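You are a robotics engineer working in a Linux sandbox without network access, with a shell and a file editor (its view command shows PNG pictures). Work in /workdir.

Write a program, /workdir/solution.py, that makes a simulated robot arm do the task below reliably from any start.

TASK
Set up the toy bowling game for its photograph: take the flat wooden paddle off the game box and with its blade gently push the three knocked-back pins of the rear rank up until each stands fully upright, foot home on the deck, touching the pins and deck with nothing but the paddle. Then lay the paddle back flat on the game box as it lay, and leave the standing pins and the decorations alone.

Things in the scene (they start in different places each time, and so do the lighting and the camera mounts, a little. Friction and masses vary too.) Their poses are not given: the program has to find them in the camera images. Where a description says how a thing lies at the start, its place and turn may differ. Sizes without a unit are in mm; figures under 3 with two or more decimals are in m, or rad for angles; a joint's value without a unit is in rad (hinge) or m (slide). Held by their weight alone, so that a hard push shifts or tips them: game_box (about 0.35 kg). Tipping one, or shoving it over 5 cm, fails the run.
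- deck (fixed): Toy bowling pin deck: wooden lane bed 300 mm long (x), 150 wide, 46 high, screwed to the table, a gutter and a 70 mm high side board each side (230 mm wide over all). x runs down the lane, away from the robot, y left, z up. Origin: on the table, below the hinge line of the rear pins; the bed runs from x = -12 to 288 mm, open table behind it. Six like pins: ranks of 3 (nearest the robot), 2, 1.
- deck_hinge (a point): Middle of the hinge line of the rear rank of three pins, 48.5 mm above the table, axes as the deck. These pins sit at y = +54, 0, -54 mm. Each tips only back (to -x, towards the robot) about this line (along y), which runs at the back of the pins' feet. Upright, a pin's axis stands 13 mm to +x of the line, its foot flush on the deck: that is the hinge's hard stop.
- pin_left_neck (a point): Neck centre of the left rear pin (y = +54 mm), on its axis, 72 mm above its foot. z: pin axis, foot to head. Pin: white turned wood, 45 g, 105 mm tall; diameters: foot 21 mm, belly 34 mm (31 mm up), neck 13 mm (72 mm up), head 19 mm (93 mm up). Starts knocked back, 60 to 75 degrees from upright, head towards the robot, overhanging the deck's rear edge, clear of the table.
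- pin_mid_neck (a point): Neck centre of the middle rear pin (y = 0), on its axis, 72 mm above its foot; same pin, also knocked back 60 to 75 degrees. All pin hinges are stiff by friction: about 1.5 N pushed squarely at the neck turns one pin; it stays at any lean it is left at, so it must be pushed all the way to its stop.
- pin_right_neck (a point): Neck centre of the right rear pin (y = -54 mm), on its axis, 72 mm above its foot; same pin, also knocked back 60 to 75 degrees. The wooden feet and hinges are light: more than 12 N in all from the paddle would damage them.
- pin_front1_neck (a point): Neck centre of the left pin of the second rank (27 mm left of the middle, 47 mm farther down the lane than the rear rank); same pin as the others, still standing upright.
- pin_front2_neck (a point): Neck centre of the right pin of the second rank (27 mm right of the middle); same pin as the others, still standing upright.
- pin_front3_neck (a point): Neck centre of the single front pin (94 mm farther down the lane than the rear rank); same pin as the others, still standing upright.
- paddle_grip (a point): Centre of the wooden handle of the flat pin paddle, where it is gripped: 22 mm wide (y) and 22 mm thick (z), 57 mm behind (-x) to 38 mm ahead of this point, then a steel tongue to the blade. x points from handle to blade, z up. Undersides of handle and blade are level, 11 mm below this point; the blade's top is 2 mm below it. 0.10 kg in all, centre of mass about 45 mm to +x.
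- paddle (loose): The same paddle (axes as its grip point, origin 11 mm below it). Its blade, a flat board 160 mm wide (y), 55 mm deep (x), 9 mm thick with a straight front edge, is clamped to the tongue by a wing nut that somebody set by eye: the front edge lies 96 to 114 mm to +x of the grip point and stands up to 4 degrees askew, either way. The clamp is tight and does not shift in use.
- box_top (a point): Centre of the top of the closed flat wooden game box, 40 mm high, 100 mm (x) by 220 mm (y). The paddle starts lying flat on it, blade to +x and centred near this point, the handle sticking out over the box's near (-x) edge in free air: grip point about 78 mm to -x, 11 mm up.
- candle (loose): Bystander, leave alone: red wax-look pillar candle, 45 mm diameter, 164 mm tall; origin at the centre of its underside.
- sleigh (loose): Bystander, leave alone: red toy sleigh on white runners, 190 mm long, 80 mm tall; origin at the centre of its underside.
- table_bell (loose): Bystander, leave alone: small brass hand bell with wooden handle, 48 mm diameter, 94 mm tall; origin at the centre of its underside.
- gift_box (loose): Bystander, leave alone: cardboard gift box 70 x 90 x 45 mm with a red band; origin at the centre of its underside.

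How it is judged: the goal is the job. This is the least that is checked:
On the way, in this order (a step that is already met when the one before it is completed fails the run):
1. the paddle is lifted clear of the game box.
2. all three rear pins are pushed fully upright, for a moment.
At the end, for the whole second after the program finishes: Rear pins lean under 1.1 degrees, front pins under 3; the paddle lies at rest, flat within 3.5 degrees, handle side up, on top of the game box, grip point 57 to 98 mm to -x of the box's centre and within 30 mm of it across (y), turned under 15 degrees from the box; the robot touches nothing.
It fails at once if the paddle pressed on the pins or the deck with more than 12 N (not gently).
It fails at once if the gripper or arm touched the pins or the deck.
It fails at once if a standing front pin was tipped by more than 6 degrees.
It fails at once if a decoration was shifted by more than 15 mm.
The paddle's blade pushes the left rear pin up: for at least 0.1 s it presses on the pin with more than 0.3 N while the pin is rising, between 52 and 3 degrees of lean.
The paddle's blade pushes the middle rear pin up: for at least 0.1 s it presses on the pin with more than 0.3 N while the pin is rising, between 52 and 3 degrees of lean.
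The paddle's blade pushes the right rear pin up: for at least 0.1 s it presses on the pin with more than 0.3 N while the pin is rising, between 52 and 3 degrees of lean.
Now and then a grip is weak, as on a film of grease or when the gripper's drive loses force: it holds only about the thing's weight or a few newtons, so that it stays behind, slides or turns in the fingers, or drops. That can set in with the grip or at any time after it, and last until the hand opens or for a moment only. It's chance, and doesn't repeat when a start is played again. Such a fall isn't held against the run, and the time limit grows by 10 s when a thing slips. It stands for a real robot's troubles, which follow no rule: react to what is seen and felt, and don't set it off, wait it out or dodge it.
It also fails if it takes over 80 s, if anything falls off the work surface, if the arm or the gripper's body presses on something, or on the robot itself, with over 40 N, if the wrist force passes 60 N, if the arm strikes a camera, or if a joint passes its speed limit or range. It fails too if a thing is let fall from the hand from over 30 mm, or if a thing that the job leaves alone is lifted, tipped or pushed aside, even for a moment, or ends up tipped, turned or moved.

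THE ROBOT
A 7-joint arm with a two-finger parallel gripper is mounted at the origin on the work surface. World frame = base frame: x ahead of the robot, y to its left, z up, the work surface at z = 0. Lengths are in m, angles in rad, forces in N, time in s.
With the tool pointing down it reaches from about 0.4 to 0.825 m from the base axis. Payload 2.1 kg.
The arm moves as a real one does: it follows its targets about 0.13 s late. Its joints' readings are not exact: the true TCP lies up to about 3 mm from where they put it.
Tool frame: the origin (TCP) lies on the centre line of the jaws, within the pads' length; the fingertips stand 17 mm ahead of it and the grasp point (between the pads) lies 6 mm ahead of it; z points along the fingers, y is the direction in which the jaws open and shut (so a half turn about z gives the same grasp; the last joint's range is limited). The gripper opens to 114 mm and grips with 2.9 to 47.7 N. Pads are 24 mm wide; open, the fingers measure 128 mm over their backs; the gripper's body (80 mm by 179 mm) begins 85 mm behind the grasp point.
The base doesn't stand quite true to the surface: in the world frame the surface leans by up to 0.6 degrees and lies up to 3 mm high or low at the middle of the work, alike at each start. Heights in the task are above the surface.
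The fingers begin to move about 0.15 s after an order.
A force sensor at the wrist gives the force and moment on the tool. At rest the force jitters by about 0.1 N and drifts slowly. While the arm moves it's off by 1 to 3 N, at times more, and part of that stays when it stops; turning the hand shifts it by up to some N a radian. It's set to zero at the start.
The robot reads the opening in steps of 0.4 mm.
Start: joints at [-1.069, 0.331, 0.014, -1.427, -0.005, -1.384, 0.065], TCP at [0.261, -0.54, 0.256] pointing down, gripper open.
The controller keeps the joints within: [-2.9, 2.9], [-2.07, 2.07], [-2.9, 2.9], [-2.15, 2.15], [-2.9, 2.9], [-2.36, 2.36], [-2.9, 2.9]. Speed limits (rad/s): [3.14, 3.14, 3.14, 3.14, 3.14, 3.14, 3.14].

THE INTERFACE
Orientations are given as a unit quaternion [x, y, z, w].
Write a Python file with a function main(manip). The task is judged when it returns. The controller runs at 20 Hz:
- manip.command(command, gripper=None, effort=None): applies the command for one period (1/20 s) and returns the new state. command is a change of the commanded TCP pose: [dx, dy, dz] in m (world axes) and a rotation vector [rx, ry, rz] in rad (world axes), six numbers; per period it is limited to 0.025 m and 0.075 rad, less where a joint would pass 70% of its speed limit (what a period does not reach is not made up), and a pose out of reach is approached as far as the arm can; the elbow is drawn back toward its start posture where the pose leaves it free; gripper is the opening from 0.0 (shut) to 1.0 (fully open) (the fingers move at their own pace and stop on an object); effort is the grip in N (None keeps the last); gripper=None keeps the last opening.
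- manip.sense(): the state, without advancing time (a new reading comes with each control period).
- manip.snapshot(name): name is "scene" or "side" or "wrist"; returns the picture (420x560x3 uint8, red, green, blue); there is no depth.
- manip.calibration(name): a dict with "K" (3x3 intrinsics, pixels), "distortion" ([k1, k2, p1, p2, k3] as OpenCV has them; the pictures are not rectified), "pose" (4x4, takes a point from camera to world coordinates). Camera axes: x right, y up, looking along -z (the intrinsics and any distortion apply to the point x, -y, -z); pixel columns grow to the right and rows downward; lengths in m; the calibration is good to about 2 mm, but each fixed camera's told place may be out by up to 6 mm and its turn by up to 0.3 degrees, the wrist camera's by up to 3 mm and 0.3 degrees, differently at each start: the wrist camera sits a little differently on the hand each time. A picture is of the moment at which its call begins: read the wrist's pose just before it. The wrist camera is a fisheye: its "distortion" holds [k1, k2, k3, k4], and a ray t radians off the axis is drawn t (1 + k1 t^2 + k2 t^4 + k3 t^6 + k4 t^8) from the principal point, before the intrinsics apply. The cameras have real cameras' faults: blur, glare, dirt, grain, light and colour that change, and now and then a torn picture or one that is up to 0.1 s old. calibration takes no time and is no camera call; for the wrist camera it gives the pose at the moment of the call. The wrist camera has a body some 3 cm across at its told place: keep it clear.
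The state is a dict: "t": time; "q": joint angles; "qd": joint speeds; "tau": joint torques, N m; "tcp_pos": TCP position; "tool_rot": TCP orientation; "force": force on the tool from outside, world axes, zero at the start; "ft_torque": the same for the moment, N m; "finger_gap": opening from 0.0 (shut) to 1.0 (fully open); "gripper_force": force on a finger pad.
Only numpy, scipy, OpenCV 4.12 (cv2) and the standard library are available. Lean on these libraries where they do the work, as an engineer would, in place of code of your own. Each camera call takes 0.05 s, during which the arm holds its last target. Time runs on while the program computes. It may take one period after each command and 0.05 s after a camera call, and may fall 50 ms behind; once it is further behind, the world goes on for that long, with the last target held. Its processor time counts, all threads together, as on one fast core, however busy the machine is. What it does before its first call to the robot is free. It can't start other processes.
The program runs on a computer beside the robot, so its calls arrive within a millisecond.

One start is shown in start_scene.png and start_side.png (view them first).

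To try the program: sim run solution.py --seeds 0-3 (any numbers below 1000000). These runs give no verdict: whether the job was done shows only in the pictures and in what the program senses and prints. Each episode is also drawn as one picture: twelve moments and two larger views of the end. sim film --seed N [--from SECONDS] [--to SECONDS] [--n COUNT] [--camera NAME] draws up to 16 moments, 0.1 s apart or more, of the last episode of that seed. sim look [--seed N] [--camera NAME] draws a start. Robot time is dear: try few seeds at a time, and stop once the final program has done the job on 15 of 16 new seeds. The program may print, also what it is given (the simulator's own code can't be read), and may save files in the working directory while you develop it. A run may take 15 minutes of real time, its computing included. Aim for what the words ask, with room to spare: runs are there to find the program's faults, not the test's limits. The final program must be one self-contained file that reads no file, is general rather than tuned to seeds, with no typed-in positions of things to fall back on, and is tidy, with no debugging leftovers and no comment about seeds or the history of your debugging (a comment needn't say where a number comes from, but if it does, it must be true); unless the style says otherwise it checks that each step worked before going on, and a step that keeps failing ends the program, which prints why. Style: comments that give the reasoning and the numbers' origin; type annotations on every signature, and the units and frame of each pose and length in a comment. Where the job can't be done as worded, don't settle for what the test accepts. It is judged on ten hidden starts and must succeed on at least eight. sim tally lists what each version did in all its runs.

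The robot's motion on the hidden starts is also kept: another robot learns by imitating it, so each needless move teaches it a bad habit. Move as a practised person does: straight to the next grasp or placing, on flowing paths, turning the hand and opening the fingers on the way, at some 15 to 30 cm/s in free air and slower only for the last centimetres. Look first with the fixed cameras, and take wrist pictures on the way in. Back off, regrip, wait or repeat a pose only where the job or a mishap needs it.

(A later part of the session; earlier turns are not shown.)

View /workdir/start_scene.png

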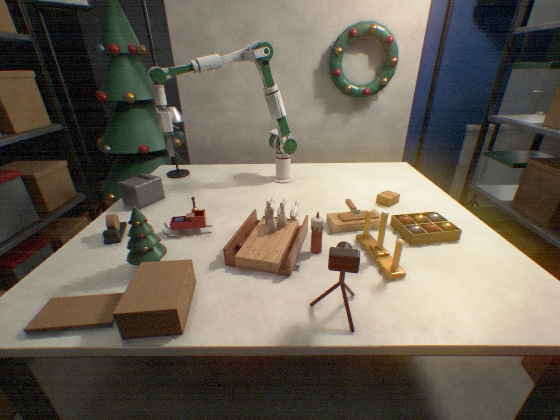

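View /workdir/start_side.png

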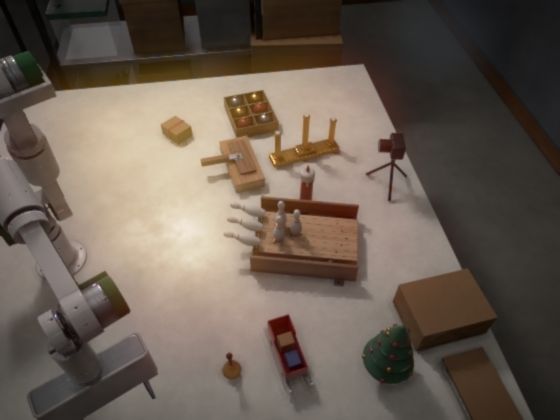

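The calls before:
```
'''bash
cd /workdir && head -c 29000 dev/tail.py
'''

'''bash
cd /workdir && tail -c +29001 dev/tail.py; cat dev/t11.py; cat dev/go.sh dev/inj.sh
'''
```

```text


# ---------------------------------------------------------------- routes

PERIOD = 0.05
FAST, BRISK, CAREFUL, TOUCH = 0.30, 0.25, 0.06, 0.012  # m/s
ACCELERATION = 0.7  # m/s^2
TURN_LEVER = 0.2  # m of travel that one rad of turning counts for


def route(*points: Any) -> Array:
    """A flowing path from the first point to the last, one row per control period.

    A point is [x, y, z (m), yaw, pitch, roll (rad), top speed (m/s)]. The inner points
    steer a B-spline, so the path rounds them off without overshooting. Rows are as in to_pose.
    """
    control = np.array(points, float)
    control[:, 3] = np.unwrap(control[:, 3])
    degree = min(3, len(control) - 1)
    knots = np.r_[np.zeros(degree), np.linspace(0, 1, len(control) - degree + 1), np.ones(degree)]
    path = BSpline(knots, control, degree)(np.linspace(0, 1, 200))
    moves = np.diff(path[:, :6], axis=0) * np.repeat([1, TURN_LEVER], 3)
    lengths = np.linalg.norm(moves, axis=1) + 1e-9
    bends = np.linalg.norm(np.diff(moves / lengths[:, None], axis=0), axis=1) / lengths[1:]  # 1/m
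    speed = np.r_[0, np.minimum(path[1:-1, 6], np.sqrt(ACCELERATION / (bends + 1e-6))), 0]
    # No point may be faster than speeding up from, or braking for, any other point allows.
    travel = np.r_[0, np.cumsum(lengths)]
    speed = np.sqrt((speed ** 2 + 2 * ACCELERATION * np.abs(travel[:, None] - travel)).min(1))
    times = np.r_[0, np.cumsum(2 * lengths / (speed[1:] + speed[:-1]))]
    ticks = np.linspace(0, times[-1], int(np.ceil(times[-1] / PERIOD)) + 1)[1:]
    return np.stack([np.interp(ticks, times, column) for column in path.T[:6]], 1)


def point(frame: Array, speed: float, offset: Any = (0, 0, 0)) -> Array:
    """A route point at a pose, shifted by an offset (m) along the pose's own axes."""
    return np.r_[to_values(frame @ pose(offset)), speed]


def eased(current: Array, wanted: Array) -> Array:
    """One period's step from a pose towards a newer estimate, so that corrections blend in."""
    return current @ to_pose(0.25 * to_values(np.linalg.inv(current) @ wanted))


# Where the blade's upper edge meets a pin: m above its foot, on the back of the head.
# That high up the pins take least force, and an error in the blade's place tilts them least.
SCOOP_UP, PRESS_UP = 0.086, 0.096
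SCOOP_BELOW = 7 * DEG  # more than the pins' lean: the blade comes in some 10 mm clear of them
PRESS_LEAN = 6 * DEG  # from here on the blade goes by feel


def edge_on_pin(lean: float) -> Array:
    """Level pose of the blade's edge, deck frame (m), as it holds the pins at this lean (rad)."""
    height = np.interp(lean, [10 * DEG, 35 * DEG], [PRESS_UP, SCOOP_UP])
    back = (PIN_AXIS_X - HEAD_RADIUS, 0, height + BED_TOP - HINGE_Z)
    return pose(apply(pose((0, 0, HINGE_Z), pitch=-lean), back))


def paddle_rim(edge: Array, behind: float) -> Array:
    """Points (m) under a paddle whose edge has this pose, as far as `behind` m back from it."""
    return apply(edge, grid(np.linspace(-behind, 0, 4), np.linspace(-BLADE_HALF, BLADE_HALF, 9), [BLADE_BLOCK[0][2]]))


def clears_deck(points: Array, lean: float, margin: float = 0.015) -> bool:
    """Whether points (m, deck frame) stay a margin (m) off the boards and off pins at this lean (rad)."""
    x, y, z = points.T
    pins = (x > -0.105 * np.sin(lean) - margin) & (np.abs(y) < REAR_PIN_Y[0] + PIN_LOBES[0, 1] + margin)
    boards = (x > DECK_REAR - margin) & (np.abs(y) < BOARD_HALF + margin) & (z < BOARD_TOP + margin)
    return not (pins | boards).any()


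def blade_clears_deck(edges: Array, lean: float) -> bool:
    """Whether a route of the blade's edge (deck frame) is clear until it is square behind the pins."""
    aside = edges[np.abs(edges[:, 1]) > 0.012]
    return all(clears_deck(paddle_rim(to_pose(edge), BLADE_DEPTH), lean) for edge in aside)


# ---------------------------------------------------------------- the arm

# The hand frame has its origin at the grasp point and z up the fingers, so that the
# paddle, held as intended, is parallel to it. The wrist camera is on its +x side.
HAND_IN_TOOL = pose((0, 0, 0.006), roll=np.pi)
# From a fit of the TCP to the joint readings (m): the shoulder in the world, the wrist in
# the hand frame, and their distance with the elbow 0.05 rad short of its limit.
SHOULDER, WRIST, ELBOW_SHUT = np.array([0, 0, 0.214]), np.array([0, 0, 0.329]), 0.465
SENSOR_UP = 0.21  # m above the grasp point: moment over force in a level push
FULL_GAP = 0.114  # m
START_TCP = np.array([0.261, -0.54, 0.256])  # m, world


class Arm:
    """The robot, commanded by poses of the hand in the world."""

    def __init__(self, manip: Any) -> None:
        self.manip = manip
        self.state = manip.sense()
        # The pose last commanded. Commands add up from the stated start, and the arm at
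        # rest hangs a few mm off that, so its reading won't do.
        self.target = pose(START_TCP - (0, 0, HAND_IN_TOOL[2, 3]), to_values(self.hand)[3])

    @property
    def hand(self) -> Array:
        """The hand's measured pose in the world."""
        tool = pose(self.state["tcp_pos"])
        tool[:3, :3] = Rotation.from_quat(self.state["tool_rot"]).as_matrix()
        return tool @ HAND_IN_TOOL

    @property
    def gap(self) -> float:
        """The opening between the pads (m)."""
        return self.state["finger_gap"] * FULL_GAP

    def step(self, target: Array, gap: float | None = None, effort: float | None = None) -> None:
        """Command a world pose of the hand, an opening (m) and a grip (N) for one period."""
        old, new = (frame @ np.linalg.inv(HAND_IN_TOOL) for frame in (self.target, target))
        shift = new[:3, 3] - old[:3, 3]
        turn = Rotation.from_matrix(new[:3, :3] @ old[:3, :3].T).as_rotvec()
        # Stay under the controller's limits, since what it cuts off is not made up.
        share = 1 / max(1, np.linalg.norm(shift) / 0.024, np.linalg.norm(turn) / 0.07)
        opening = None if gap is None else gap / FULL_GAP
        self.state = self.manip.command(share * np.r_[shift, turn], opening, effort)
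        old[:3, 3] += share * shift
        old[:3, :3] = Rotation.from_rotvec(share * turn).as_matrix() @ old[:3, :3]
        self.target = old @ HAND_IN_TOOL

    def move(self, *goals: Array, speed: float, gap: float | None = None) -> None:
        """Move the hand by way of world poses to the last of them, at a speed (m/s) and opening (m)."""
        for row in route(*(point(frame, speed) for frame in (self.target, *goals))):
            self.step(to_pose(row), gap)

    def rest(self, seconds: float, gap: float | None = None, effort: float | None = None) -> None:
        """Hold still, with this opening (m) and grip (N)."""
        for _ in range(round(seconds / PERIOD)):
            self.step(self.target, gap, effort)

    def look(self) -> View:
        """A wrist picture; `hand` is then the pose it was taken from."""
        self.state = self.manip.sense()
        calibration = self.manip.calibration("wrist")
        return View(self.manip.snapshot("wrist"), calibration)


def within_reach(pivot: Array, hand_in_pivot: Array) -> Array:
    """World pose of the hand, given relative to a world pose and tipped about it if need be.

    Close to the base the elbow would shut before an upright hand got there. Tipping the
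    hand forwards, as with a shovel, swings the wrist outwards.
    """
    tip = 0.0
    for _ in range(3):
        spare = np.linalg.norm(apply(pivot @ pose(pitch=tip) @ hand_in_pivot, WRIST) - SHOULDER) - ELBOW_SHUT
        tip = max(0.0, tip - spare / WRIST[2])
    return pivot @ pose(pitch=tip) @ hand_in_pivot


def raised(frame: Array, height: float) -> Array:
    """A pose moved straight up in its parent frame by a height (m)."""
    return pose((0, 0, height)) @ frame


def above_floor(hand: Array, floor: float) -> Array:
    """A world pose of the hand, raised if need be to keep the fingertips 4 mm over a height (m, world)."""
    corners = apply(hand, [(-0.012, 0, -0.011), (0.012, 0, -0.011)])
    return raised(hand, max(0.0, floor + 0.004 - corners[:, 2].min()))


# ---------------------------------------------------------------- the job

OPEN_GAP = 0.060  # m: 19 mm each side of the handle covers the side camera's error
FIRM = 47.7  # N, the most: the pins' load on the blade tries to twist the handle in the pads
LOOSE = 2.9  # N, the least: lets the handle swivel in the pads
GOOD_FIT = 0.45  # least support of a fit that is believed; true fits mostly have 0.6 to 0.9
MOST_TILT, MOST_SLIDE = 12 * DEG, 0.012  # rad, m: slips up to this are allowed for, not regripped
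CARRY_Z = 0.09  # m above the table: the blade's top, carried clear over the game box
# The paddle balances on the last 10 mm of its handle, so it goes back 6 mm farther onto
# the box than the usual 78 mm (m, box frame). The pads still stay 10 mm off the box.
SAFE_GRIP_X = -0.072
JAMMED = 8.0  # N on the blade: well over the 4 to 5 that lift the pins, well under the 12 allowed
TRIES = 5


class Job:
    """The steps of the job and what is known about the scene."""

    def __init__(self, manip: Any) -> None:
        self.deck, box = self.survey(manip)  # parameters of deck_shape, world
        self.box = to_pose(box)  # world
        self.paddle = np.r_[to_values(self.box @ pose(GRIP_ON_BOX)), MEAN_REACH, 0]  # as it lies, world
        self.home: Array | None = None  # where the paddle goes back to, box frame
        self.holding = False
        self.held = self.gripped = self.paddle  # once holding: in the hand frame, now and as gripped
        self.lean = 75 * DEG  # the most that any rear pin may lean
        self.deck_seen = False  # by the wrist camera
        self.pins_up = False
        self.arm = Arm(manip)
        # The deck's pose (world) and the blade edge's (hand frame) as used for steering,
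        # which trail the estimates; and the wrist's readings with the blade in free air.
        self.steered_deck = self.steered_edge = np.eye(4)
        self.free_force = self.free_moment = np.zeros(3)

    @property
    def deck_frame(self) -> Array:
        """The deck's pose in the world, taken as level."""
        return level(to_pose(self.deck))

    @property
    def table_z(self) -> float:
        """The table's height (m, world) between box and deck, erring on the high side."""
        return max(self.box[2, 3], self.deck[2])

    @property
    def edge_in_hand(self) -> Array:
        """Pose of the blade's edge in the hand frame."""
        return to_pose(self.held) @ blade_frame(*self.held[6:])

    @property
    def handle_in_fingers(self) -> bool:
        """Whether the fingers stand the handle's width apart."""
        return abs(self.arm.gap - 2 * HANDLE_HALF) < 0.004

    # ------------------------------------------------------------ seeing

    @staticmethod
    def survey(manip: Any) -> tuple[Array, Array]:
        """Parameters of the deck and of the box in the world, from the side camera."""
        calibration = manip.calibration("side")
        for _ in range(TRIES):
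            # The median of three pictures is rid of a torn one and has less grain.
            view = View(np.median([manip.snapshot("side") for _ in range(3)], axis=0), calibration)
            deck = find_on_table(view, deck_shape, [67 * DEG] * 3, [0.05] * 3)
            box = find_on_table(view.silhouettes(), box_with_handle_shape, [], [])
            if min(deck.support, box.support) > 0.35:
                return deck.values, box.values
        raise Failure("the side camera does not show both the deck and the game box")

    def fit_box(self, view: View) -> Array:
        """The box's world pose from a picture, or as known so far if the picture does not show it."""
        guesses = varied(to_values(self.box), YAW, np.arange(-9, 10, 3) * DEG)
        start = view.search(box_shape, guesses, square(0.036, 0.004), 4)[0]
        fit = view.fit(box_shape, start, [0.005, 0.005, 0.005, 0.05, 0.005, 0.005], (6, 2.5))
        return level(fit.frame) if fit.support > GOOD_FIT else self.box

    def see_lying_paddle(self, view: View) -> bool:
        """Refine the pose of the paddle where it lies; False if it is not seen there."""
        view = view.reddened()
        guesses = varied(self.paddle, YAW, np.arange(-10, 11, 2) * DEG)
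        start = view.search(paddle_shape, guesses, square(0.024, 0.003), 4)[0]
        blade = [0.006, 0.05] if self.home is None else [0.001, 0.005]  # measured by the first grip
        fit = view.fit(paddle_shape, start, [0.005, 0.005, 0.003, 0.05, 0.005, 0.005, *blade])
        if fit.support > GOOD_FIT:
            self.paddle = fit.values
        return fit.support > GOOD_FIT

    def sight_paddle(self) -> None:
        """Take wrist pictures, usually just one, until the paddle is seen where it lies."""
        for _ in range(3):
            view = self.arm.look()
            if self.home is None:  # not yet touched, so it lies on the box as described
                self.box = self.fit_box(view)
                self.paddle[:6] = to_values(self.box @ pose(GRIP_ON_BOX))
            if self.see_lying_paddle(view):
                return
        raise Mishap("the wrist camera does not see the paddle where it should lie")

    def see_held_paddle(self, view: View) -> bool:
        """Measure how the paddle sits in the hand; False if it is not seen there."""
        view = view.reddened().within(self.arm.hand)
        # The pads leave the handle free only to swivel and slide between them.
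        spread = [0.003, 0.001, 0.001, 0.03, 0.06, 0.005, 0.001, 0.01]
        guess = self.held.copy()
        guess[[2, ROLL]] = self.gripped[[2, ROLL]]  # hard to see, so they would wander from fit to fit
        fit = view.fit(paddle_shape, guess, spread)
        if fit.support < GOOD_FIT + 0.1:
            guesses = varied(self.gripped, PITCH, np.arange(-30, 111, 5) * DEG)
            shifts = grid(np.arange(-0.024, 0.049, 0.004), [0], np.arange(-0.048, 0.017, 0.004))
            spread[2] = 0.003
            wide = best_fit(view, paddle_shape, view.search(paddle_shape, guesses, shifts, 4, keep=2), spread)
            fit = wide if wide.support > fit.support + 0.1 else fit
        if fit.support > GOOD_FIT:
            self.held = fit.values
        return fit.support > GOOD_FIT

    @property
    def hold_is_usable(self) -> bool:
        """Whether the paddle, as last seen, sits nearly as it was gripped."""
        slip = self.held - self.gripped
        return np.linalg.norm(slip[:3]) < MOST_SLIDE and abs(slip[PITCH]) < MOST_TILT

    def check_hold(self) -> View:
        """Make sure of the hold with a wrist picture, and return that with the blade masked."""
        for _ in range(2):  # one bad picture is no proof of a slip
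            view = self.arm.look()
            if self.see_held_paddle(view) and self.hold_is_usable:
                view.hide(self.arm.hand @ self.edge_in_hand, BLADE_BLOCK)
                return view
        raise Mishap("the paddle slipped in the fingers")

    def see_deck(self, view: View) -> bool:
        """Refine the deck's pose and the pins' leans; False if the picture does not show them."""
        guess = np.r_[self.deck[:6], np.minimum(self.deck[6:], self.lean)]
        spread = [0.005, 0.005, 0.005, 0.02, 0.005, 0.005, 0.1, 0.1, 0.1]
        fit = view.fit(deck_shape, guess, spread)
        if fit.support < 0.7:
            start = view.search(deck_shape, varied(guess, YAW, np.array([-2, 0, 2]) * DEG), square(0.021, 0.003), 5)[0]
            fit = max(fit, view.fit(deck_shape, start, spread), key=lambda fit: fit.support)
        # Far back, the pins' heads are white against the table, so less of the outline shows.
        seen = fit.support > GOOD_FIT + (-0.1 if self.lean > 60 * DEG else 0.1)
        if seen:
            self.deck, self.deck_seen = fit.values, True
        return seen

    # ------------------------------------------------------------ taking the paddle

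    def grasp_pose(self) -> Array:
        """World pose of the hand on the handle of the lying paddle."""
        hand = within_reach(raised(pose(self.paddle[:3], *self.paddle[3:5]), 0.001), np.eye(4))
        return above_floor(hand, self.table_z)

    def come_to_handle(self) -> None:
        """Bring the open fingers down around the handle, correcting the aim on the way."""
        arm, aim = self.arm, self.grasp_pose()
        start, above = point(arm.target, FAST), point(raised(aim, 0.14), FAST)
        above[2] = min(above[2], start[2])
        # Swing round the base, so as to stay outside the arm's inner limit.
        middle = (start + above) / 2
        middle[:2] *= (np.hypot(*start[:2]) + np.hypot(*above[:2])) / 2 / np.hypot(*middle[:2])
        near = raised(aim, min(0.06, above[2] - aim[2, 3]))
        first_aim, seen = aim, False
        for row in route(start, middle, above, point(near, 0.1), point(aim, CAREFUL)):
            aim = eased(aim, self.grasp_pose())
            arm.step(aim @ np.linalg.inv(first_aim) @ to_pose(row), OPEN_GAP)
            if not seen and np.linalg.norm(row[:3] - first_aim[:3, 3]) < 0.055:
                self.sight_paddle()
                seen = True

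    def pick_up(self) -> None:
        """Grip the handle and measure how the paddle sits in the hand."""
        arm = self.arm
        if np.linalg.norm(arm.target[:3, 3] - self.paddle[:3]) < 0.05:
            arm.move(self.grasp_pose(), speed=CAREFUL)
        else:
            self.come_to_handle()
        arm.step(arm.target, 0.0, FIRM)
        self.see_lying_paddle(arm.look())  # a last correction, while the fingers get going
        for _ in range(20):
            arm.step(eased(arm.target, self.grasp_pose()))
            if arm.state["gripper_force"] > 0.8 * FIRM:
                break
        view = arm.look()
        guess = np.r_[to_values(np.linalg.inv(arm.hand) @ to_pose(self.paddle)), self.paddle[6:]]
        spread = [0.003, 0.003, 0.003, 0.03, 0.003, 0.003, 0.003, 0.02]
        fit = view.reddened().within(arm.hand).fit(paddle_shape, guess, spread)
        self.held = self.gripped = fit.values if fit.support > GOOD_FIT else guess
        if self.home is None:
            self.box = self.fit_box(view)
            home = to_values(np.linalg.inv(self.box) @ arm.hand @ to_pose(self.held))
            self.home = pose((max(home[0], SAFE_GRIP_X), home[1], GRIP_ON_BOX[2] - 0.002), home[YAW])
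        self.holding = True
        if not self.handle_in_fingers:
            raise Mishap("the fingers missed the handle")

    # ------------------------------------------------------------ steering the blade

    def start_steering(self) -> Array:
        """Begin a move of the blade; returns its edge's commanded pose in the deck frame."""
        self.steered_deck, self.steered_edge = self.deck_frame, self.edge_in_hand
        return np.linalg.inv(self.steered_deck) @ self.arm.target @ self.steered_edge

    def steer(self, edge: Array) -> None:
        """Command the blade's edge to a pose in the deck frame for one period, and mind the grip."""
        arm = self.arm
        self.steered_deck = eased(self.steered_deck, self.deck_frame)
        self.steered_edge = eased(self.steered_edge, self.edge_in_hand)
        arm.step(within_reach(self.steered_deck @ edge, np.linalg.inv(self.steered_edge)))
        if not self.handle_in_fingers:
            raise Mishap("the paddle left the fingers")
        if arm.state["gripper_force"] < 0.6 * FIRM:  # the grip gave way: see what that did
            self.check_hold()
            self.check_hold()
            if arm.state["gripper_force"] < 0.6 * FIRM:
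                raise Mishap("the grip has lost its force")

    def carry(self, edges: Array, checks: Any) -> None:
        """Steer the blade along a route in the deck frame, checking the hold at these rows."""
        for k, edge in enumerate(edges):
            if k in checks and k < len(edges) - 1:
                self.check_hold()  # takes the row's period, which keeps the pace even
            else:
                self.steer(to_pose(edge))

    def leaving(self) -> list[Array]:
        """The first points (deck frame) of a carry: from where the blade is, up to carrying height."""
        start = self.start_steering()
        if start[2, 3] < BOX_TOP and not clears_deck(paddle_rim(start, BLADE_DEPTH), self.lean):
            # Dropped under the pins' heads: draw it out low before lifting it.
            way = (start, raised(start, 0.015), pose((-0.125 - start[0, 3], 0, 0.015)) @ start)
            self.carry(route(*(point(frame, 0.1) for frame in way)), ())
            start = way[-1]
        lifted = raised(level(start), CARRY_Z - start[2, 3])
        return [point(start, 0.1)] + [point(lifted, BRISK)] * bool(start[2, 3] < CARRY_Z - 0.01)

    def pins_push_back(self) -> tuple[float, float]:
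        """The force (N) against the blade along the lane, and its moment (N m) about the middle pin.

        Both come from the wrist's moments, which are far less noisy than its forces.
        """
        moment = (self.arm.state["ft_torque"] - self.free_moment) @ self.deck_frame[:3, :3]
        hand = np.linalg.inv(self.deck_frame) @ self.arm.hand
        lever = (hand @ self.edge_in_hand)[:3, 3] * (1, 0, 1) - apply(hand, (0, 0, SENSOR_UP))
        along, across = moment[1] / lever[2], -moment[0] / lever[2]
        return -along, moment[2] - (lever[0] * across - lever[1] * along)

    # ------------------------------------------------------------ the pins

    def carry_to_pins(self) -> None:
        """Lift the paddle and bring its blade in under the heads of the rear pins."""
        first = self.leaving()
        under = edge_on_pin(self.lean + SCOOP_BELOW)
        for back in np.arange(0.05, 0.15, 0.01):  # swing no wider than it takes
            behind = point(under, BRISK, (-back, 0, 0))
            middle = (first[-1] + behind) / 2
            middle[0], middle[2] = min(first[-1][0], behind[0]), first[-1][2]
            edges = route(*first, middle, behind, point(under, 0.1, (-0.035, 0, 0)), point(under, CAREFUL))
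            if blade_clears_deck(edges, self.lean):
                break
        # A paddle that stayed behind shows once the hand, three periods late, is 25 mm up.
        lifted = np.argmax(edges[:, 2] > edges[0, 2] + 0.025) + 3
        self.carry(edges, (lifted, (lifted + len(edges)) // 2))

    def raise_pins(self) -> None:
        """Follow the pins' heads up their arc until they are nearly upright."""
        if not self.see_deck(self.check_hold()) and not self.deck_seen:
            self.see_deck(self.check_hold())
        self.free_force, self.free_moment = self.arm.state["force"], self.arm.state["ft_torque"]
        leans = np.linspace(self.lean + SCOOP_BELOW, PRESS_LEAN, 12)
        speeds = np.interp(leans, [PRESS_LEAN, 20 * DEG], [2 * TOUCH, 0.05])
        looks = [lean for lean in (55 * DEG, 35 * DEG, 18 * DEG) if lean < self.lean]
        for edge in route(*(point(edge_on_pin(lean), speed) for lean, speed in zip(leans, speeds))):
            self.steer(to_pose(edge))
            if max(self.pins_push_back()[0], np.linalg.norm(self.arm.state["force"] - self.free_force)) > JAMMED:
                self.arm.step(self.arm.hand)  # stay where the hand is, which takes the pressure off
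                raise Mishap("the blade met something that does not give")
            lean = np.arctan2(PIN_AXIS_X - HEAD_RADIUS - edge[0], edge[2] - HINGE_Z)
            if looks and lean < looks[0]:
                view = self.check_hold()
                self.lean = looks.pop(0) + 3 * DEG  # the arm is that much behind
                self.see_deck(view)
        if not self.deck_seen:
            raise Mishap("the wrist camera does not see the pins where they should be")

    def press_home(self) -> None:
        """Push on by feel until all three pins are at their stops.

        The pins' friction takes about 3.5 N, and what is pressed beyond that falls on the
        stops. With only an outer pin home, 2.5 N more makes over 0.1 N m about the middle
        pin, so the blade is let turn with that moment until little of it is left.
        """
        upright = to_values(edge_on_pin(0))
        edge = np.r_[edge_on_pin(PRESS_LEAN)[0, 3], upright[1:]]
        wanted = float(np.clip(self.pins_push_back()[0] + 3.5, 6.5, 7.5))  # N
        home_for = 0
        for _ in range(round(5 / PERIOD)):
            self.steer(to_pose(edge))
            load, twist = self.pins_push_back()
            home_for = home_for + 1 if load > wanted - 1 and abs(twist) < 0.06 else 0
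            if home_for == 2:
                return
            if edge[0] > upright[0] + 0.015:  # the arm gives only some 5 mm under this load
                break
            # The arm yields about 0.7 mm a newton; these gains settle without much overshoot.
            edge[0] += np.clip(0.0002 * (wanted - load), -2 * TOUCH * PERIOD, TOUCH * PERIOD)
            if load > wanted - 2.5:
                edge[YAW] += np.clip(twist, -0.2, 0.2) * 0.6 * DEG
        self.arm.step(self.arm.hand)  # takes the pressure off
        raise Mishap("the pins' stops were not felt")

    def check_pins(self) -> None:
        """Draw the blade off the pins and confirm in a picture that they stay up."""
        start = self.start_steering()
        self.carry(route(point(start, CAREFUL), point(start, 0.03, (-0.022, 0, 0))), ())
        last_lean, self.lean = self.lean, 0.0
        # A picture tells the leans only to a degree or so: the stops were the finer test.
        if all(self.see_deck(self.check_hold()) and self.deck[6:].max() > 2 * DEG for _ in range(2)):
            self.lean = last_lean
            raise Mishap("a pin is not upright")
        self.pins_up = True

    # ------------------------------------------------------------ laying the paddle down

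    def resting_hand(self, place: Array) -> Array:
        """World pose of the hand once the paddle lies flat at a world pose.

        The hand leans to make up for a small tilt of the paddle in the fingers.
        """
        grasp = np.linalg.inv(to_pose(self.held))[:3, 3]
        tilt = min(self.held[PITCH], MOST_TILT) if self.hold_is_usable else 0.0
        hand = within_reach(place @ pose(grasp, -self.held[YAW], -tilt), np.eye(4))
        beside_box = place[2, 3] > BOX_TOP and grasp[0] < 0.007
        return above_floor(hand, self.table_z if beside_box else place[2, 3] + UNDERSIDE)

    def swivel(self, place: Array, droop: float) -> Array:
        """World pose of the hand with the blade's edge at its place and the paddle drooping (rad)."""
        hand, edge = self.resting_hand(place), pose((self.held[6], 0, UNDERSIDE))
        hand[:3, 3] = (place @ edge @ pose(pitch=droop) @ np.linalg.inv(place @ edge) @ hand)[:3, 3]
        return hand

    def droop(self, place: Array) -> float:
        """How far (rad) the paddle will point down when the hand has its resting attitude."""
        return self.held[PITCH] + to_values(self.resting_hand(place))[PITCH]

    def let_go(self, place: Array) -> None:
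        """From just above a world pose, lay the paddle flat there and open the fingers."""
        arm, droop = self.arm, self.droop(place)
        free = arm.state["force"][2]
        if droop > 3 * DEG:
            # The edge lands first. A loose grip lets the handle swivel down about it.
            arm.move(self.swivel(place, droop), speed=CAREFUL)
            arm.rest(0.15, effort=LOOSE)
            arm.move(*(self.swivel(place, angle) for angle in np.linspace(droop, 0, 8)[1:]), speed=0.08)
        # Let fall on the box, the paddle would bounce and tip off it. So the last bit goes
        # by feel, 8 mm at most, which is twice the error in the height.
        for _ in range(14 if place[2, 3] > BOX_TOP else 2):
            arm.step(raised(arm.target, -TOUCH * PERIOD))
            if arm.state["force"][2] > free + 2.5:
                arm.step(raised(arm.target, 2 * TOUCH * PERIOD))  # what the arm was still to go
                break
        for _ in range(12):
            arm.step(arm.target, OPEN_GAP, FIRM)
            if arm.gap > 0.7 * OPEN_GAP:
                break
        self.holding = False
        self.paddle = np.r_[to_values(place), self.held[6:]]

    def put_back(self) -> None:
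        """Carry the paddle to the box, lay it down as it lay and take the hand away."""
        first, place = self.leaving(), self.box @ self.home
        goal = raised(np.linalg.inv(self.deck_frame) @ self.swivel(place, self.droop(place)) @ self.edge_in_hand, 0.002)
        for back in np.arange(0.01, 0.15, 0.01):
            # Coming in from behind keeps the blade away from what stands beyond the box.
            edges = route(*first, np.r_[first[-1][0] - back, first[-1][1:6], BRISK],
                          point(goal, BRISK, (-0.03, 0, 0.06)), point(raised(goal, 0.025), 0.1), point(goal, 0.025))
            if blade_clears_deck(edges, 0):
                break
        left = np.linalg.norm(edges[:, :3
```

```text
] - goal[:3, 3], axis=1)
        self.carry(edges, (np.argmax(left < 0.18), np.argmax(left < 0.02)))
        self.let_go(place)
        self.arm.move(raised(self.arm.target, 0.07), speed=BRISK)

    def check_laid(self) -> None:
        """Confirm in a picture that the paddle lies on the box as the task asks."""
        for _ in range(3):
            view = self.arm.look()
            self.box = self.fit_box(view)
            if self.see_lying_paddle(view):
                x, y, z, yaw = to_values(np.linalg.inv(self.box) @ to_pose(self.paddle))[:4]
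                if -0.09 < x < -0.06 and abs(y) < 0.026 and abs(z - GRIP_ON_BOX[2]) < 0.01 and abs(yaw) < 12 * DEG:
                    return
        raise Mishap("the paddle does not lie on the box as it should")

    # ------------------------------------------------------------ mishaps

    def place_to_regrip(self) -> Array:
        """World pose for laying the paddle down close by: on the box if over it, else on the table."""
        hand, reach = level(self.arm.target), self.held[6]
        edge = (self.arm.target @ self.edge_in_hand)[:3, 3]
        x, y, _ = apply(np.linalg.inv(self.box), edge)
        if x > -BOX_HALF_X and abs(y) < 0.07 and edge[2] > BOX_TOP - 0.005:
            return self.box @ self.home
        hand[:3, 3] = *edge[:2], self.table_z - UNDERSIDE
        shifts = grid(np.arange(0, -0.16, -0.01), np.arange(-0.15, 0.151, 0.01), [0])
        for shift in shifts[np.argsort(np.linalg.norm(shifts, axis=1))]:
            rim = paddle_rim(hand @ pose(shift), reach - HANDLE_REAR)
            x, y, _ = np.abs(apply(np.linalg.inv(self.box), rim)).T
            off_box = np.all((x > BOX_HALF_X + 0.02) | (y > BOX_HALF_Y + 0.02))
            # The wide margin is for the wrist camera, which hangs over the blade.
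            if off_box and clears_deck(apply(np.linalg.inv(self.deck_frame), rim), self.lean, 0.04):
                return hand @ pose(shift - (reach, 0, 0))
        raise Failure("there is no free place to lay the paddle down")

    def lay_down(self) -> None:
        """Lay a badly held paddle down, so that it can be gripped anew."""
        arm = self.arm
        for _ in range(2):  # a weakly held paddle may swing farther down on the way
            place, tilt = self.place_to_regrip(), self.held[PITCH]
            landing = raised(self.swivel(place, max(0.0, self.droop(place))), 0.003)
            arm.move(raised(landing, max(0.0, arm.target[2, 3] - landing[2, 3])), speed=0.15)
            self.see_held_paddle(arm.look())
            if abs(self.held[PITCH] - tilt) < MOST_TILT:
                break
        arm.move(raised(self.swivel(place, max(0.0, self.droop(place))), 0.003), speed=0.12)
        self.let_go(place)

    def find_paddle(self) -> None:
        """Rise, look down for a paddle that is not where it was meant to lie, and measure its pose."""
        arm = self.arm
        above = level(arm.target)
        above[2, 3] = 0.16
        arm.move(within_reach(above, np.eye(4)), speed=BRISK, gap=OPEN_GAP)
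        arm.rest(0.2)
        # Height of the grip point (m) and pitch: flat on the table or on the box, or
        # propped on the box by its blade or by its handle.
        attitudes = ((-UNDERSIDE, 0), (GRIP_ON_BOX[2], 0), (0.035, -25 * DEG), (0.05, 22 * DEG))
        guesses = np.concatenate([
            varied(np.r_[above[:2, 3], self.table_z + z, to_values(above)[YAW], pitch, 0, self.paddle[6:]],
                   YAW, np.arange(-72, 73, 6) * DEG) for z, pitch in attitudes])
        for _ in range(2):
            view = arm.look().reddened()
            starts = view.search(paddle_shape, guesses, square(0.16, 0.006), 4, keep=4)
            fit = best_fit(view, paddle_shape, starts, [0.005, 0.005, 0.01, 0.05, 0.15, 0.1, 0.001, 0.005])
            if fit.support > GOOD_FIT + 0.1:
                # The clamp, grey between two stretches of red wood, shows only on the upper side.
                spots = apply(fit.frame @ blade_frame(*fit.values[6:]), grid([-0.04], [-0.04, 0, 0.04], [0]))
                right, clamp, left = view.sample(cv2.blur(view.tone, (7, 7)), view.project(spots)[None])[0]
                if clamp > (left + right) / 2 - 0.05:
                    raise Failure("the paddle fell upside down")
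                self.paddle = fit.values
                return
        raise Failure("the paddle was lost and does not lie where it can be picked up")

    def recover(self) -> None:
        """After a mishap, get to where the paddle is either well held or lies ready to be gripped."""
        arm = self.arm
        arm.rest(0.2)
        view = arm.look()
        box = self.fit_box(view)
        if np.linalg.norm(box[:2, 3] - self.box[:2, 3]) > 0.008:  # more than a far view's error: it was nudged
            self.box = box
        if self.holding and self.handle_in_fingers:
            if not (self.see_held_paddle(view) or self.see_held_paddle(arm.look())):
                # Out of sight between the fingers, it hangs as low as the table lets it.
                self.held = self.gripped.copy()
                self.held[PITCH] = np.arcsin(np.clip((arm.hand[2, 3] + UNDERSIDE) / self.held[6], 0.5, 1))
            if self.hold_is_usable and arm.state["gripper_force"] > 0.6 * FIRM:
                return
            self.lay_down()
            if self.see_lying_paddle(arm.look()):
                return
        self.holding = False
        self.find_paddle()

    def run(self) -> None:
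        """Do whichever steps are still to be done, recovering from mishaps."""
        for tries_left in reversed(range(TRIES)):
            try:
                if not self.holding:
                    self.pick_up()
                if not self.pins_up:
                    self.carry_to_pins()
                    self.raise_pins()
                    self.press_home()
                    self.check_pins()
                self.put_back()
                self.check_laid()
                return
            except Mishap as mishap:
                if not tries_left:
                    raise Failure(f"{mishap}, at the last of {TRIES} tries") from mishap
                print(f"Trying again: {mishap}.")
                self.recover()


def main(manip: Any) -> None:
    """Do the job, or print why it could not be done."""
    try:
        Job(manip).run()
        print("Done: the pins are up and the paddle is back on the box.")
    except Failure as failure:
        print(f"Stopped: {failure}.")
from show import *
import u
cal=pickle.load(open('/workdir/data/g0.pkl','rb'))['side_cal'];O=[]
class A:
    def __init__(s,t):s.target=t;s.L=[];s.state={'gripper_force':47,'force':np.zeros(3)};s.gap=.022
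    def step(s,t,*a,**k):s.target=t;s.L.append(t)
    def move(s,*a,**k):pass
for k in range(1,46):
    im=cv2.imread(f'/workdir/pics/look_{k}.png')[...,::-1];v=View(im,cal)
    D=find_on_table(v,deck_shape,[67*DEG]*3,[.05]*3).values;B=find_on_table(v.silhouettes(),box_with_handle_shape,[],[]).values
    j=Job.__new__(Job);j.deck=D;j.box=to_pose(B);j.held=j.gripped=np.r_[np.zeros(6),.11,0];j.lean=75*DEG;j.home=pose((-.072,0,.049))
    j.arm=A(j.box@pose(GRIP_ON_BOX));j.check_hold=lambda:None;j.let_go=lambda p:None
    j.carry_to_pins();out=j.arm.L;j.lean=0
    j.arm=A(j.deck_frame@edge_on_pin(0)@pose((-.018,0,0))@np.linalg.inv(j.edge_in_hand));j.put_back();back=j.arm.L
    red=v.logs@[1,-1.3,.3];S=grid(np.arange(.6,.95,.004),np.arange(0,.3,.004))
    S=S[np.abs(apply(np.linalg.inv(j.deck_frame),np.c_[S,S[:,0]*0])[:,1])>.125]
    f=lambda dx:sum(View.sample(red.astype('f4'),v.project(np.c_[S+[dx,0],np.full(len(S),z)])[None])[0] for z in(.01,.03,.05,.07,.09))
    C=S[np.argmax(f(0)-np.maximum(f(.03),f(-.03)))]
    rim=lambda L:np.concatenate([paddle_rim(h@j.edge_in_hand,.055) for h in L])
    inD=lambda L:np.array([to_values(np.linalg.inv(j.deck_frame)@h@j.edge_in_hand) for h in L])
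    print(k,C,'candle gap out %.0f back %.0f'%tuple(np.linalg.norm(rim(L)[:,:2]-C,axis=1).min()*1e3-22.5 for L in(out,back)),'clear',blade_clears_deck(inD(out),75*DEG),blade_clears_deck(inD(back),0),'n',len(out),len(back),'tip %.0f'%max(to_values(h)[4]/DEG for h in out+back),'minx %.0f'%(inD(out)[:,0].min()*1e3))
    o=np.ascontiguousarray(np.clip(im[...,::-1]*(150/np.median(im)),0,255).astype('u1'))
    for L,c in((out,(0,255,0)),(back,(255,0,0))):
        for p in([0,.08,0],[0,-.08,0],[-.167,0,0]):cv2.polylines(o,[v.project(np.array([apply(h@j.edge_in_hand,p)*[1,1,0] for h in L])).astype('i4')],False,c)
    cv2.circle(o,tuple(v.project(np.r_[C,0]).astype(int)),4,(0,255,255));O.append(o[100:380,120:380])
cv2.imwrite('/workdir/pics/a.png',np.vstack([np.hstack(O[i:i+7]) for i in range(0,42,7)]))
#!/bin/bash
cd /workdir; cat solution.py dev/rec.py $2 > dev/run.py
sim run dev/run.py --seeds $1 | tee dev/out.txt
python3 - <<'P'
import re,os
for b in re.split(r'(?m)^(?=seed \d+: )',open('dev/out.txt').read()):
    m=re.match(r'seed (\d+)',b);i=re.search(r'id ([0-9a-f]{6})',b)
    if m and i:os.replace(f'data/r_{i[1]}.pkl',f'data/s{m[1]}.pkl')
P
#!/bin/bash
cd /workdir; echo "_MODE=('$2','$3',$4)" > dev/mode.py; dev/go.sh $1 dev/mode.py | grep -v -e drawn -e printed -e ' id ' -e '^1 run'
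```

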